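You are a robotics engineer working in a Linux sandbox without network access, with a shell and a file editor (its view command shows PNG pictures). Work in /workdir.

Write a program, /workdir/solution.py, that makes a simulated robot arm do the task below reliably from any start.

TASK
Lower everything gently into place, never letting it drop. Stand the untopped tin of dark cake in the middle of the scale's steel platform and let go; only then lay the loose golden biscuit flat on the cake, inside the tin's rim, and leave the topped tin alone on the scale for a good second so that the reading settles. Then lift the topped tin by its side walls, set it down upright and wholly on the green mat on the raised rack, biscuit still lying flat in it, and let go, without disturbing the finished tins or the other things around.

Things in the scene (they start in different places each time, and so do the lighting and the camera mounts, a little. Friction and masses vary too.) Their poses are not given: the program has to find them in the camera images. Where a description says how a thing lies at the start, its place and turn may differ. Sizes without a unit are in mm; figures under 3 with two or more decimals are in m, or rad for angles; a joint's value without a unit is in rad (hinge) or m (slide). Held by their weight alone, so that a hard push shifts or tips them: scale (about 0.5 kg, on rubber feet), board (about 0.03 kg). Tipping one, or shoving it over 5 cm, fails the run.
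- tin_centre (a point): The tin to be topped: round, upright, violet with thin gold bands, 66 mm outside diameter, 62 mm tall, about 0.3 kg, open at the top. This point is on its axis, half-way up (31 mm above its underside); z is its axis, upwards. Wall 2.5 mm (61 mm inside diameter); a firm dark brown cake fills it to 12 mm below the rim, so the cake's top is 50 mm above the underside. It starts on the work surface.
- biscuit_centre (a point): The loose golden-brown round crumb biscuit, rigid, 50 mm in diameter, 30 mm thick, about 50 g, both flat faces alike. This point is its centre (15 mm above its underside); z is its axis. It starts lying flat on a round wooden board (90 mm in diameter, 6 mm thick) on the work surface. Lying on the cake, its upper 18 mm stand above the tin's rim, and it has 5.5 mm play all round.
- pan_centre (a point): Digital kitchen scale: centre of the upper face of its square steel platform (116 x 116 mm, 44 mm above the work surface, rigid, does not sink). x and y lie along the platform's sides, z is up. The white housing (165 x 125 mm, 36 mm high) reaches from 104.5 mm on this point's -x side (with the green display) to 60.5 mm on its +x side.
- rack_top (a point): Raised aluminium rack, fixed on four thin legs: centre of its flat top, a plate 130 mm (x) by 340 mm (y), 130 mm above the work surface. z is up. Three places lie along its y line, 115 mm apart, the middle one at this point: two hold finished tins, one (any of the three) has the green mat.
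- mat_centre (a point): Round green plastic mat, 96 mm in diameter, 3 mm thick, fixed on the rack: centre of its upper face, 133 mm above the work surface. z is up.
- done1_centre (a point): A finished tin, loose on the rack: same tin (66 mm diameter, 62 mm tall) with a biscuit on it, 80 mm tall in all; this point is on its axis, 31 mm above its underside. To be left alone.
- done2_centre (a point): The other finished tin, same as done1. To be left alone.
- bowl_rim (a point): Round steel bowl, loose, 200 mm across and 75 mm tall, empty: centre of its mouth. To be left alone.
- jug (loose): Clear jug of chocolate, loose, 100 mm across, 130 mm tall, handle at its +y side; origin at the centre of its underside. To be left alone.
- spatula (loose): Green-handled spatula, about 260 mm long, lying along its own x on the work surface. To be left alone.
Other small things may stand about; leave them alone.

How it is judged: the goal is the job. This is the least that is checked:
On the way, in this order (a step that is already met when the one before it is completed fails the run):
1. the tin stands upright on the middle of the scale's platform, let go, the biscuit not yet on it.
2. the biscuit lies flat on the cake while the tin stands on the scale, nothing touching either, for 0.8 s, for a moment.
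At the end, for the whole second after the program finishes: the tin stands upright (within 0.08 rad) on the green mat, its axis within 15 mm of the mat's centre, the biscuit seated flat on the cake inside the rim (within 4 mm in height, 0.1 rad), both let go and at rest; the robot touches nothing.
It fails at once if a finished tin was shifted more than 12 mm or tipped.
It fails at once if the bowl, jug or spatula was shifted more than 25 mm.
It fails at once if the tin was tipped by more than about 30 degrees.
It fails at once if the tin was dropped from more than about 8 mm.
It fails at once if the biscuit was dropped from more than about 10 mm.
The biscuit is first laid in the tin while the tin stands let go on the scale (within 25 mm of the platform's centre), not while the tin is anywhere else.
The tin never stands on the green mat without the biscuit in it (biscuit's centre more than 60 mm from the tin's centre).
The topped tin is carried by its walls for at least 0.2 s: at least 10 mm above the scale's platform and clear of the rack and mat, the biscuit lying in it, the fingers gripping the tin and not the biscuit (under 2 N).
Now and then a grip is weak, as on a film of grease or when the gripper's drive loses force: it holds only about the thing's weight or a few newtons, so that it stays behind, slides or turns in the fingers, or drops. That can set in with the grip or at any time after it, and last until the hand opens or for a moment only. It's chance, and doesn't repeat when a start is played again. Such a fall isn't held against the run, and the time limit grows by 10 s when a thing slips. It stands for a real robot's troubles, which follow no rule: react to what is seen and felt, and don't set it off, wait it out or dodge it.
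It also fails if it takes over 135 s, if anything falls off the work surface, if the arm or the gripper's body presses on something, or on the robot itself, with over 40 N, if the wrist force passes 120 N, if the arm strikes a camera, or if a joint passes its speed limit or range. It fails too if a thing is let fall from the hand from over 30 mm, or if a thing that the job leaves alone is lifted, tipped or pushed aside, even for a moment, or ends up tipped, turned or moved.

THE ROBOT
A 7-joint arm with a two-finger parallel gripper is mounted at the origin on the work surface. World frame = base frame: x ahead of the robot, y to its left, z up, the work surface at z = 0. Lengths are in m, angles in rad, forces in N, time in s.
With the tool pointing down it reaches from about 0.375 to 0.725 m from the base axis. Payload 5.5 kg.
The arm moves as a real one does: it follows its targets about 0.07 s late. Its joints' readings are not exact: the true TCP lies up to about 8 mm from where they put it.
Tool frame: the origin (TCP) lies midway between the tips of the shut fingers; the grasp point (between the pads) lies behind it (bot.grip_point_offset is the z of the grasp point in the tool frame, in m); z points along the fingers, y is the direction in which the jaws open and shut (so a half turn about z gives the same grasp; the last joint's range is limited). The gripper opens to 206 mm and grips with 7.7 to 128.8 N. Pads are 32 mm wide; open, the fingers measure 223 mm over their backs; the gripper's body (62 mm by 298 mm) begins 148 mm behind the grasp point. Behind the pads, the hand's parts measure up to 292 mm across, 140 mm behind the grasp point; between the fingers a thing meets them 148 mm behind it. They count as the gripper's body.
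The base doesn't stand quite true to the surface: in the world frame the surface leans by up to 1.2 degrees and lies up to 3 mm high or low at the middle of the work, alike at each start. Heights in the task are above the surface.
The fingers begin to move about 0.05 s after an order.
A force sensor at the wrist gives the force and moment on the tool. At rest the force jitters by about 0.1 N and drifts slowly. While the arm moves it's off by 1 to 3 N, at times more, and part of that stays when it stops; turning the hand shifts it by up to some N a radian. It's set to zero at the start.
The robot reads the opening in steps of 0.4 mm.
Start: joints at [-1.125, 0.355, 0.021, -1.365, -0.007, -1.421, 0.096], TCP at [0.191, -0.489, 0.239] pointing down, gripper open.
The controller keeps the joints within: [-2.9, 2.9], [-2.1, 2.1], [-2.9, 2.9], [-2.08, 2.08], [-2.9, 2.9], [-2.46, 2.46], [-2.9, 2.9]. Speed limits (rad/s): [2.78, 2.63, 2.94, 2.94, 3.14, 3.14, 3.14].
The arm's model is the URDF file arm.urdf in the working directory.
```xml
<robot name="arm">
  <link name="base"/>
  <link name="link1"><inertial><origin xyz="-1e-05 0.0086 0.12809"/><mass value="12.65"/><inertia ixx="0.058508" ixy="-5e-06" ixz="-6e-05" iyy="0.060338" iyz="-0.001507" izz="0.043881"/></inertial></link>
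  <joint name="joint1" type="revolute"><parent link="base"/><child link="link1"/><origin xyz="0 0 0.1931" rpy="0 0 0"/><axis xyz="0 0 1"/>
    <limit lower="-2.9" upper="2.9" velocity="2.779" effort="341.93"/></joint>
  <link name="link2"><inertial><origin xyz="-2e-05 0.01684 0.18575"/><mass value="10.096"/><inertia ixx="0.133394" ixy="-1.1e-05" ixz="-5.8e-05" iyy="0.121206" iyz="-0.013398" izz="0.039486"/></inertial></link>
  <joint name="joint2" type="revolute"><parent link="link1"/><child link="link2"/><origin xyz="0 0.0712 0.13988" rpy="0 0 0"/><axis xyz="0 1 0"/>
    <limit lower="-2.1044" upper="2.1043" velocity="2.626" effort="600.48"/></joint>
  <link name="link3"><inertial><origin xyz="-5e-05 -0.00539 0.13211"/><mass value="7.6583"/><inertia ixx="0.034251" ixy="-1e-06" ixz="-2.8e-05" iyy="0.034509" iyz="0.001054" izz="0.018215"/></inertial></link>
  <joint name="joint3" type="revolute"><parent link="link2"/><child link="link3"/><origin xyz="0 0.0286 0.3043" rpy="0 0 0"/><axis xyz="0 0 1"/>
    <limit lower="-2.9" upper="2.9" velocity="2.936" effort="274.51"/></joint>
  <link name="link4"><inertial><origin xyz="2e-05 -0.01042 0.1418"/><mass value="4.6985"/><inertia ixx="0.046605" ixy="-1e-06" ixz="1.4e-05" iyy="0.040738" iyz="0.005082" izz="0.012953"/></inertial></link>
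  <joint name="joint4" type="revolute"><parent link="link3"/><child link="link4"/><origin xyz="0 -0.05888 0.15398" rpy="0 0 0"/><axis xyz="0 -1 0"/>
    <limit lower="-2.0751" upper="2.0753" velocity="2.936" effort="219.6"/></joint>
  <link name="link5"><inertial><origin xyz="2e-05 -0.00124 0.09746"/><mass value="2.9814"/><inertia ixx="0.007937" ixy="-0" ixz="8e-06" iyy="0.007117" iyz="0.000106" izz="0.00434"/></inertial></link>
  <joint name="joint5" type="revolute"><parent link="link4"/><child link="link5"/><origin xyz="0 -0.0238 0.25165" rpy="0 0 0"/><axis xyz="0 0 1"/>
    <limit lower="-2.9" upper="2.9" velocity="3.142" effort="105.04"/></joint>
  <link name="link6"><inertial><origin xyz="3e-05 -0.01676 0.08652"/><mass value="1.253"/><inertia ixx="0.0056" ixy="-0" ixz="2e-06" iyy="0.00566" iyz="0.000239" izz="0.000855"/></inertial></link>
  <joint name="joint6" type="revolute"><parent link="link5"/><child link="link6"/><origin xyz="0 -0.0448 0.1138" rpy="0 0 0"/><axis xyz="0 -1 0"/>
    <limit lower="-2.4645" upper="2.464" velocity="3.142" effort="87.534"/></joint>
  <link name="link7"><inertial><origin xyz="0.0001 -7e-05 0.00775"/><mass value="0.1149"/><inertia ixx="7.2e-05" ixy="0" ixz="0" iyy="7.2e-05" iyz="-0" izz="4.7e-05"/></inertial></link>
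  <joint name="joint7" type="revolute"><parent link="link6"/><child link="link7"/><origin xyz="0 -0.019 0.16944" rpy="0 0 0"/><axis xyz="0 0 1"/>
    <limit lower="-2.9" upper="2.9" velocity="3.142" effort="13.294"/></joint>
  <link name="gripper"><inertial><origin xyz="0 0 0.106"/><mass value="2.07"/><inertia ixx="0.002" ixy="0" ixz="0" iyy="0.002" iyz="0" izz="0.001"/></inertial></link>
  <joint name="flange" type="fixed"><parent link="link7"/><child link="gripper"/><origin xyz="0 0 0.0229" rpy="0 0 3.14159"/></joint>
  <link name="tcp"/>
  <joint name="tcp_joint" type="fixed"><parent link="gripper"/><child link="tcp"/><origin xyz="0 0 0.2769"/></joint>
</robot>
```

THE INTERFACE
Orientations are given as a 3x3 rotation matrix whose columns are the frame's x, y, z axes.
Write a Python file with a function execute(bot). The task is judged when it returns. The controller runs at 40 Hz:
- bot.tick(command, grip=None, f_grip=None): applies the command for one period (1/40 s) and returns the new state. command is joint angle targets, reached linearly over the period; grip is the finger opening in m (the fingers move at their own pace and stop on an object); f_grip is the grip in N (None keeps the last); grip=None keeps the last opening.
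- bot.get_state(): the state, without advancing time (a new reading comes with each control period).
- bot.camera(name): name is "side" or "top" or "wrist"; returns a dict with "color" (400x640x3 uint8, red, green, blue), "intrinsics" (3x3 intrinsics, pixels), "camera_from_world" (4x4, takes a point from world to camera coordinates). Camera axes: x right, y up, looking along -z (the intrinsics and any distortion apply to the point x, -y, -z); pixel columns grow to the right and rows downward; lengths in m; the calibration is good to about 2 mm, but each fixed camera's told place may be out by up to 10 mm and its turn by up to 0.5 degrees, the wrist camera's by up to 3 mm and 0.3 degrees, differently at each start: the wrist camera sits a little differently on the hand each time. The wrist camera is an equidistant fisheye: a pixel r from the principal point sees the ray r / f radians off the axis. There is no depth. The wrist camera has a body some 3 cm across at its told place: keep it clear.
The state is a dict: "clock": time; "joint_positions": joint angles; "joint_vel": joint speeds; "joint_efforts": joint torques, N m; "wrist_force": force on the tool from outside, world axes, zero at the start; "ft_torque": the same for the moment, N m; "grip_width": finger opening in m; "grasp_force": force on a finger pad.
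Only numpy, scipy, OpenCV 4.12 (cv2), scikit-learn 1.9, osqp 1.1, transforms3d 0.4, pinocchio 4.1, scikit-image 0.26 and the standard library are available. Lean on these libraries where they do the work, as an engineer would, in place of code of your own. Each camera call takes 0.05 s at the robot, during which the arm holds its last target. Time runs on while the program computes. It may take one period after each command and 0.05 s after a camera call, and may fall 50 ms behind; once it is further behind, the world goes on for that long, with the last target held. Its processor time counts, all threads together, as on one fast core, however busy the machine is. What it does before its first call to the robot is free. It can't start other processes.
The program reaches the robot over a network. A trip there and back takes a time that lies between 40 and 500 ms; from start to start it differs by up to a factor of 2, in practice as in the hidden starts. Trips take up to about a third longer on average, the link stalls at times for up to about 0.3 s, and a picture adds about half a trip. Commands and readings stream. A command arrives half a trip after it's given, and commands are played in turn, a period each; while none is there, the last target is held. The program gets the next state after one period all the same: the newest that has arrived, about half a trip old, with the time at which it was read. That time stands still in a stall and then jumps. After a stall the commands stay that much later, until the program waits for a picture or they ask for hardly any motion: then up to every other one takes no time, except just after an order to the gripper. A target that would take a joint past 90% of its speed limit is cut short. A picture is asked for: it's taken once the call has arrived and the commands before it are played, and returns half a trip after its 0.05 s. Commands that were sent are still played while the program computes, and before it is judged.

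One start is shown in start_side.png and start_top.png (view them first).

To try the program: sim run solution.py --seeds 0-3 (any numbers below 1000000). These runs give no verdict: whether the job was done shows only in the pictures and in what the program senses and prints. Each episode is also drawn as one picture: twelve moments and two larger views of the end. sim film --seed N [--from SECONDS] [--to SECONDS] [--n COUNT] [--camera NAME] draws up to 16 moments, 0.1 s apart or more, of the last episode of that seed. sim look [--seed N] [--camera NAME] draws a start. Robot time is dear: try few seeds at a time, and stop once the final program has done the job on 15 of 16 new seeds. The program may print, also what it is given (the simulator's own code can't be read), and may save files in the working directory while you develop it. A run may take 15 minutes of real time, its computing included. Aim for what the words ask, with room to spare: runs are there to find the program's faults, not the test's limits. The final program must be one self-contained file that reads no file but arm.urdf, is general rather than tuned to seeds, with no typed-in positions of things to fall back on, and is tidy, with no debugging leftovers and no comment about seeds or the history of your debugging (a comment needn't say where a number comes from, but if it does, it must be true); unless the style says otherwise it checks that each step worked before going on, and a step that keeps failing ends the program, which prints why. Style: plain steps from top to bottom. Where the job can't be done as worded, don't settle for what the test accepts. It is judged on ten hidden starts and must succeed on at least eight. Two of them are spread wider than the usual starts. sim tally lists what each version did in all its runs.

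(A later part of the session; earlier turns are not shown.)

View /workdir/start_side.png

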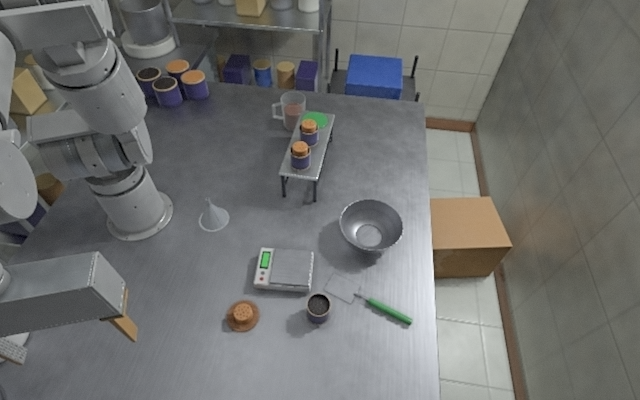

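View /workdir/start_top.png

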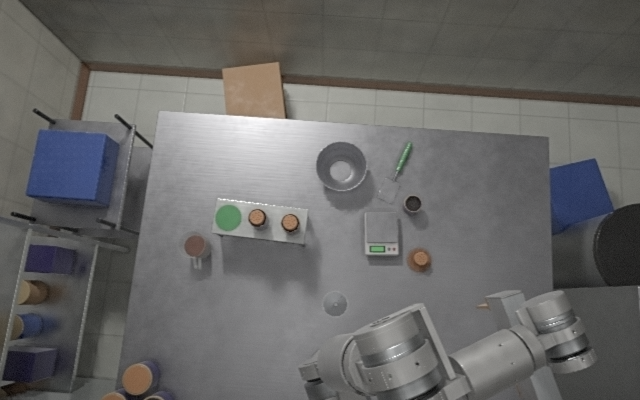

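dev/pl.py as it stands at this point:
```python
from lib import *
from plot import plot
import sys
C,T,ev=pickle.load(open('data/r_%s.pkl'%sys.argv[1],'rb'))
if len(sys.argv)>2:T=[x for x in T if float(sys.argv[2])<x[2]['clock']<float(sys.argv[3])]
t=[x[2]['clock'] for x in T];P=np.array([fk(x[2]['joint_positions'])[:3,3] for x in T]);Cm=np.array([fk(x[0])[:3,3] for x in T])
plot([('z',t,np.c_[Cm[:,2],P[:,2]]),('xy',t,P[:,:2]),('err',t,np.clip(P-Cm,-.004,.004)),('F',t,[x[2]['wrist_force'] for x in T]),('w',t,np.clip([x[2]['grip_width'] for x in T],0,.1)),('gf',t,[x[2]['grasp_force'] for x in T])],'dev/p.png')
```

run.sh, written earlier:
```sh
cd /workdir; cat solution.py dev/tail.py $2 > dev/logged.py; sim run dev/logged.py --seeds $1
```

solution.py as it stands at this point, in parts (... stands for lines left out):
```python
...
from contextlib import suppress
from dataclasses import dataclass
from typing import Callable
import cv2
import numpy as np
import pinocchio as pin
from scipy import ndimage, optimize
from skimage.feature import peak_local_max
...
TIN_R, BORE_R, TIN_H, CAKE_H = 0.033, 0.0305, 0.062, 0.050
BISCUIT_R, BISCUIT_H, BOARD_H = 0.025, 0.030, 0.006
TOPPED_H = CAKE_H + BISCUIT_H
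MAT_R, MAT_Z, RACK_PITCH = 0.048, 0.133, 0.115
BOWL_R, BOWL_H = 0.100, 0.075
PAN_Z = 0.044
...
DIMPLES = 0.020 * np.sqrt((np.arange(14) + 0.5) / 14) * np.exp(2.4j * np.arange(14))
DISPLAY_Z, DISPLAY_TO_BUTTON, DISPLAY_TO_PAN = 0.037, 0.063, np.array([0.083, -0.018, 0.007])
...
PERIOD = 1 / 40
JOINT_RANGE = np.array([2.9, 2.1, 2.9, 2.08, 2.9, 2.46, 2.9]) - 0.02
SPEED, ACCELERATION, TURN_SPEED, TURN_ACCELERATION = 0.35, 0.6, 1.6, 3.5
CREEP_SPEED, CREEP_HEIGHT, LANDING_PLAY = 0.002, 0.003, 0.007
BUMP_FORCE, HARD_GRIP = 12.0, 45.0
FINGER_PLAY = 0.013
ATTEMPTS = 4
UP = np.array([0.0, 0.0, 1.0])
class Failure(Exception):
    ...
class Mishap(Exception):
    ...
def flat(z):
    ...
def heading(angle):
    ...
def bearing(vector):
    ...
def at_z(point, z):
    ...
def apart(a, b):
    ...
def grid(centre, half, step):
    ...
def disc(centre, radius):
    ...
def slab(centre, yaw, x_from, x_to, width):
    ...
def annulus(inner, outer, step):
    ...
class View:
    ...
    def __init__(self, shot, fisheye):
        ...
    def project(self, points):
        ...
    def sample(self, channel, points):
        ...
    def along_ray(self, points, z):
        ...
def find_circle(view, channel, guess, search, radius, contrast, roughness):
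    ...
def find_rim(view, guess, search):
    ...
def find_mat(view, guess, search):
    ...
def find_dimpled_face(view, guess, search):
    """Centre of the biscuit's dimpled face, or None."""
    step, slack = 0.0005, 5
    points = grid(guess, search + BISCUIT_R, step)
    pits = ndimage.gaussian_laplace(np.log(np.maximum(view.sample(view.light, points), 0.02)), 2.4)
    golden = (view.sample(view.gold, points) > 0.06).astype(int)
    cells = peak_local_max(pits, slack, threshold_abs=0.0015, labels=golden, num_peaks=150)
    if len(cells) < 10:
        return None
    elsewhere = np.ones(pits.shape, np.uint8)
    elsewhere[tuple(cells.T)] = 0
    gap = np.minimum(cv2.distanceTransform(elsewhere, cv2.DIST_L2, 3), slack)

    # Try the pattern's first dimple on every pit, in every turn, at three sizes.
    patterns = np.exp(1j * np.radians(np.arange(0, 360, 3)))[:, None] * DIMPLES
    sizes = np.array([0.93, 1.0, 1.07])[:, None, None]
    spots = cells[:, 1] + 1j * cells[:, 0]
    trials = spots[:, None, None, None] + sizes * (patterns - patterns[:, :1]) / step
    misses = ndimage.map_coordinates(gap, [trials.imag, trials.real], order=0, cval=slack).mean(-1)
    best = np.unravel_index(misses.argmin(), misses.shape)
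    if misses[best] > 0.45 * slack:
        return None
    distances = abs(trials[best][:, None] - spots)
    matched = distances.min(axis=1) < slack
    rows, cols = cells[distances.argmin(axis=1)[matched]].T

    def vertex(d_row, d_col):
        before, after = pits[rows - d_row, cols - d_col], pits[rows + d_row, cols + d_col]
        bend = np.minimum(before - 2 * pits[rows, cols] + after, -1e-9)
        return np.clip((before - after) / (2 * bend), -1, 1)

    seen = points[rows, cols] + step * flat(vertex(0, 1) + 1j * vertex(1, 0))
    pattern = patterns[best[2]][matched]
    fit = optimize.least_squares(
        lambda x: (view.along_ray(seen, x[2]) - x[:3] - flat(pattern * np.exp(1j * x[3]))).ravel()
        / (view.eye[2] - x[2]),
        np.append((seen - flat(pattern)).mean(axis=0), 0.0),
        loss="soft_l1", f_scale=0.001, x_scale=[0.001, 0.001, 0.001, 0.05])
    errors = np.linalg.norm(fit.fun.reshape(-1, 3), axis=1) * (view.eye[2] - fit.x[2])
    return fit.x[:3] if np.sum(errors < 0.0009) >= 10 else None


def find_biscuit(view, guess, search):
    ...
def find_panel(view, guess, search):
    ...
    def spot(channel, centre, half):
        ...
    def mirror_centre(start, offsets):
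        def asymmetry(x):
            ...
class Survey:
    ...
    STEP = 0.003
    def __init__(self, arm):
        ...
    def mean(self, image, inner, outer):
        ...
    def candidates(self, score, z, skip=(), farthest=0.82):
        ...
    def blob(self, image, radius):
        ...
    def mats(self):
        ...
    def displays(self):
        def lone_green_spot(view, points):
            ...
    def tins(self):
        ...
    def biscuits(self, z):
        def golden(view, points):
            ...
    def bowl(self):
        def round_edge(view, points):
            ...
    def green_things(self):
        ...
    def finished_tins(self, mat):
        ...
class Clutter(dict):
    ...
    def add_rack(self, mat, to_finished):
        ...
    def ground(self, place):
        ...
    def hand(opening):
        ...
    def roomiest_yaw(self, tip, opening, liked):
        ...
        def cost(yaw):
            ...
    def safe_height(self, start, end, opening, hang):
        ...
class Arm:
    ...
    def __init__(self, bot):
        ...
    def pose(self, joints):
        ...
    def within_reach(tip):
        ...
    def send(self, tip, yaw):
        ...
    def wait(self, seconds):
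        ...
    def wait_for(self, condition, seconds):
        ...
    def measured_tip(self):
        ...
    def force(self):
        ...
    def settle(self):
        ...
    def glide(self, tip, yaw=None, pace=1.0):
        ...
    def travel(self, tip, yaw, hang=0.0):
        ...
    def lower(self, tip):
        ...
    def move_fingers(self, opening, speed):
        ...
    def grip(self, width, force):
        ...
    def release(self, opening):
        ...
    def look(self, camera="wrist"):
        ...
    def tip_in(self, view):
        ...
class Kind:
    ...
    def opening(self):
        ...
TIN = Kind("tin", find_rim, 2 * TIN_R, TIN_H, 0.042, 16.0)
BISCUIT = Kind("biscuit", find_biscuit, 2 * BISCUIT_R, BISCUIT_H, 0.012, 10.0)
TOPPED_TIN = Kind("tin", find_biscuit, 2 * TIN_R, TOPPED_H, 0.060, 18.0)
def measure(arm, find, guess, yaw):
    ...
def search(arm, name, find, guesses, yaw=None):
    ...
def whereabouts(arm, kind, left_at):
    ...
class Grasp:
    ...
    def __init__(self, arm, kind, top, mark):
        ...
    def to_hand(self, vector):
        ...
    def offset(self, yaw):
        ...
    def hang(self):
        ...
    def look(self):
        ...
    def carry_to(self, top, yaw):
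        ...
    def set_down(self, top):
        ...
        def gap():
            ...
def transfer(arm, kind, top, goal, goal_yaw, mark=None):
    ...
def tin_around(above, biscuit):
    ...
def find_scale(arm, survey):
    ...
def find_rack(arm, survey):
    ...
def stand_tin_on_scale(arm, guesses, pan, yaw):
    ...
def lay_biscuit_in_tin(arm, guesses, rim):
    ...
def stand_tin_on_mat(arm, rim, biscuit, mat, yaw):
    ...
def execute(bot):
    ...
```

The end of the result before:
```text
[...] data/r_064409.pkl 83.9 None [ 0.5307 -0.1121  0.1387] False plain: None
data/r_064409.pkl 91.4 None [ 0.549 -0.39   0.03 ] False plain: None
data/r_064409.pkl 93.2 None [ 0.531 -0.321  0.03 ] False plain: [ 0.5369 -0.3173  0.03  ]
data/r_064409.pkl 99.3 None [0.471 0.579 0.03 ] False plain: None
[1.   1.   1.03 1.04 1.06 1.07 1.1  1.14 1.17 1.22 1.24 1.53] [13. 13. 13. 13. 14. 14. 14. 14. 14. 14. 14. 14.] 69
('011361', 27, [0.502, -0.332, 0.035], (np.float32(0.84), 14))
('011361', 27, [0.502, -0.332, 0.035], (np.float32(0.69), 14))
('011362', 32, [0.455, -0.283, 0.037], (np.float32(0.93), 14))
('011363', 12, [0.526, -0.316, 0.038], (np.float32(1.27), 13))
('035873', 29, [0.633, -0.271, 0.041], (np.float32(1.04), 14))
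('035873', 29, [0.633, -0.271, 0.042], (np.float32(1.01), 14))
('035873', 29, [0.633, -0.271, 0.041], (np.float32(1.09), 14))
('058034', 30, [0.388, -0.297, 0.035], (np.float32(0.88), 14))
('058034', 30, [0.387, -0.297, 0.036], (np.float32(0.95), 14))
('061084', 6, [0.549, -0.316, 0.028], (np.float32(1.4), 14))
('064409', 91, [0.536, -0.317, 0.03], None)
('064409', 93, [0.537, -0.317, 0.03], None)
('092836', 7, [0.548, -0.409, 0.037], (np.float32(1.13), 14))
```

```bash
cd /workdir; sed -i 's/0.45 \* slack/0.4 * slack/' solution.py; (cat dev/drop.py; echo '_WHICH={BISCUIT_H:75}') > dev/d1.py; sh dev/run.sh 5,6,12 dev/d1.py
```

```text
seed 5: ran (90.41 s, 0.43 s of it while the program computed)
  peaks (forces smoothed over 0.04 s; joint_speed as a share of its limit): {'wrist_N': 10.46, 'joint_speed': 0.54}
  printed:
    5.1 measure find_panel guess [0.459 0.027 0.037] yaw 0.06 -> [ 0.4705  0.0296  0.0367  0.46   -0.0325  0.0367]
    8.7 measure find_mat guess [0.549 0.408 0.133] yaw 1.43 -> [0.551  0.4213 0.1319]
    12.9 measure find_rim guess [ 0.534 -0.345  0.062] yaw -0.57 -> [ 0.5488 -0.3479  0.0559]
    17.6   inhand True [ 0.7 -1.1 45.1] w 66.6 f 16.0
    18.8   inhand True [ 1.  -1.  44.6] w 66.6 f 15.9
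    21.8   inhand True [ 0.6 -1.1 45.2] w 66.6 f 15.9
    26.3 lower 4.4s touched -1.1 lateral max 0.6
    29.7 measure find_rim guess [ 0.5493 -0.0019  0.1057] yaw -0.53 -> [ 0.5506 -0.0008  0.1051]
    32.0 measure find_biscuit guess [ 0.567  -0.225   0.0357] yaw -0.38 -> [ 0.5873 -0.2331  0.0401]
    36.4   inhand True [-0.5 -1.  10.5] w 49.8 f 10.0
    37.8   inhand True [ 0.4 -1.  10.7] w 49.8 f 10.0
    39.6 FORCED DROP
    biscuit: it slipped out of the fingers
    42.8 measure find_biscuit guess [ 0.5512 -0.0196  0.1357] yaw -0.53 -> None
    44.9 measure find_biscuit guess [ 0.5512 -0.0196  0.1357] yaw 0.47 -> None
    52.8 measure find_biscuit guess [ 0.525  -0.138   0.0297] yaw -0.53 -> [ 0.5374 -0.1378  0.0297]
    52.8   around None
    54.8 measure find_rim guess [ 0.5506 -0.0008  0.1057] yaw -0.53 -> [ 0.5506 -0.0008  0.1049]
    60.0   inhand True [ 0.1 -0.5 12. ] w 49.8 f 10.0
    61.2   inhand True [ 0.2 -0.  12. ] w 49.8 f 10.0
    63.9   inhand True [-0.6 -0.4 12. ] w 49.8 f 10.0
    67.6 lower 3.6s touched 0.8 lateral max 0.6
    70.4 measure find_biscuit guess [ 0.5506 -0.0007  0.1237] yaw -0.53 -> [0.5506 0.0008 0.1237]
    70.4   around (array([ 0.5506, -0.0009,  0.1057]), array([-0. ,  1.7, 18. ]))
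    75.9   inhand True [ 0.1  0.8 60. ] w 66.6 f 18.0
    77.1   inhand True [ 0.4  1.  60. ] w 66.6 f 18.0
    81.1   inhand True [ 1.1  1.2 60. ] w 66.6 f 18.0
    85.6 lower 4.5s touched 1.0 lateral max 0.6
    88.9 measure find_biscuit guess [0.551  0.4213 0.2119] yaw 1.43 -> [0.5494 0.42   0.2119]
    88.9   around (array([0.5502, 0.4206, 0.1939]), array([-0.8, -0.6, 18. ]))
    done: the topped tin stands on the mat
    log 066746
seed 6: ran (98.32 s, 0.52 s of it while the program computed)
  peaks (forces smoothed over 0.04 s; joint_speed as a share of its limit): {'wrist_N': 86.81, 'joint_speed': 0.53}
  printed:
    5.7 measure find_panel guess [ 0.441 -0.102  0.037] yaw -0.23 -> [ 0.4482 -0.0955  0.0398  0.4474 -0.1585  0.0398]
    9.1 measure find_mat guess [0.57  0.138 0.133] yaw 1.48 -> [0.5778 0.1469 0.1349]
    12.7 measure find_rim guess [ 0.507 -0.252  0.062] yaw -0.46 -> [ 0.5134 -0.2507  0.0619]
    18.5   inhand True [ 0.5 -1.5 44.1] w 67.0 f 15.9
    20.0   inhand True [ 1.  -1.1 43.8] w 67.0 f 15.9
    22.8   inhand True [-0.8 -1.  44.3] w 67.0 f 15.9
    26.3 lower 3.5s touched 1.0 lateral max 0.9
    30.3 measure find_rim guess [ 0.531  -0.1146  0.1088] yaw -0.21 -> [ 0.533  -0.113   0.1087]
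    32.8 measure find_biscuit guess [ 0.537  -0.36    0.0388] yaw -0.59 -> [ 0.5428 -0.3613  0.0413]
    38.3   inhand True [-0.2 -0.6 11.3] w 49.8 f 10.0
    39.8   inhand True [ 0.3 -0.6 10.9] w 49.8 f 10.0
    41.6 FORCED DROP
    biscuit: it slipped out of the fingers
    46.5 measure find_biscuit guess [ 0.5331 -0.1123  0.1388] yaw -0.21 -> None
    48.9 measure find_biscuit guess [ 0.5331 -0.1123  0.1388] yaw 0.79 -> None
    56.6 measure find_biscuit guess [ 0.519  -0.333   0.0328] yaw -0.21 -> [ 0.5256 -0.3297  0.0328]
    56.6   around None
    59.2 measure find_rim guess [ 0.533  -0.113   0.1088] yaw -0.21 -> [ 0.533  -0.1128  0.1086]
    65.6   inhand True [-0.4 -0.4 12. ] w 49.8 f 10.0
    67.0   inhand True [ 0.3 -0.7 12. ] w 49.8 f 10.0
    70.4   inhand True [-0.6 -0.6 12. ] w 49.8 f 10.0
    75.0 lower 4.5s touched -0.4 lateral max 0.5
    78.5 measure find_biscuit guess [ 0.533  -0.1128  0.1268] yaw -0.21 -> [ 0.5331 -0.112   0.1268]
    78.5   around (array([ 0.533 , -0.1129,  0.1088]), array([ 0.1,  0.9, 18. ]))
    85.0   inhand True [ 0.2  0.3 60. ] w 66.6 f 18.0
    86.5   inhand True [ 3.6  1.3 60. ] w 64.3 f 26.7
    90.2   inhand True [ 4.7  1.6 60. ] w 64.3 f 45.0
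    92.2 lower 2.0s touched 14.9 lateral max 1.7
    92.9   inhand True [ 4.7  1.2 60. ] w 64.3 f 44.9
    96.5 measure find_biscuit guess [0.5778 0.1469 0.2149] yaw 1.48 -> [0.5773 0.1421 0.2149]
    96.5   around (array([0.5787, 0.1421, 0.1969]), array([-1.3,  0. , 18. ]))
    done: the topped tin stands on the mat
    log 064409
seed 12: ran (58.7 s, 0.42 s of it while the program computed)
  peaks (forces smoothed over 0.04 s; joint_speed as a share of its limit): {'wrist_N': 17.25, 'joint_speed': 0.53}
  printed:
    5.0 measure find_panel guess [0.387 0.048 0.037] yaw 0.12 -> [ 0.3954  0.0441  0.0355  0.388  -0.0185  0.0355]
    7.7 measure find_mat guess [0.585 0.213 0.133] yaw 1.43 -> [0.587  0.2092 0.1349]
    11.0 measure find_rim guess [ 0.558 -0.315  0.062] yaw -0.51 -> [ 0.5686 -0.3255  0.0642]
    15.5   inhand True [ 0.3  0.2 43.8] w 67.0 f 16.0
    16.6   inhand True [ 0.6  0.3 43.3] w 67.0 f 16.0
    19.6   inhand True [ 0.7  0.3 46.8] w 67.0 f 16.0
    21.3 lower 1.7s touched 5.9 lateral max 0.4
    24.7 measure find_rim guess [0.4757 0.0165 0.1045] yaw 0.03 -> [0.4764 0.0183 0.1066]
    26.9 measure find_biscuit guess [ 0.546  -0.207   0.0345] yaw -0.36 -> [ 0.5585 -0.2182  0.0411]
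    31.3   inhand True [ 0.1  0.8 12.8] w 49.8 f 10.0
    32.5   inhand True [ 0.8  0.8 11. ] w 49.8 f 10.0
    34.4 FORCED DROP
    biscuit: it slipped out of the fingers
    37.9 measure find_biscuit guess [ 0.4801 -0.0045  0.1345] yaw 0.03 -> None
    40.1 measure find_biscuit guess [ 0.4801 -0.0045  0.1345] yaw -0.97 -> None
    47.9 measure find_biscuit guess [ 0.501  -0.195   0.0285] yaw 0.03 -> None
    53.2 measure find_biscuit guess [0.348  0.609  0.0285] yaw 0.03 -> None
    57.1 measure find_biscuit guess [0.456  0.018  0.0285] yaw 0.03 -> None
    stopped: the biscuit is not to be found upright
    log 085683
seed 5 drawn, picture: /workdir/pics/film_18_5.png
seed 6 drawn, picture: /workdir/pics/film_18_6.png
seed 12 drawn, picture: /workdir/pics/film_18_12.png
3 run
```

```bash
cd /workdir; python dev/pl.py 064409 83.5 94; python - <<'E'
import pickle,cv2,numpy as np
C,T,ev=pickle.load(open('data/r_085683.pkl','rb'))
rows=[c['color'][...,::-1] for t,k,c in C if t>35 and k!='side'][:4]
cv2.imwrite('dev/m.png',np.vstack([np.hstack(rows[i:i+2]) for i in range(0,4,2)]))
E
```

View /workdir/dev/p.png

View /workdir/dev/m.png

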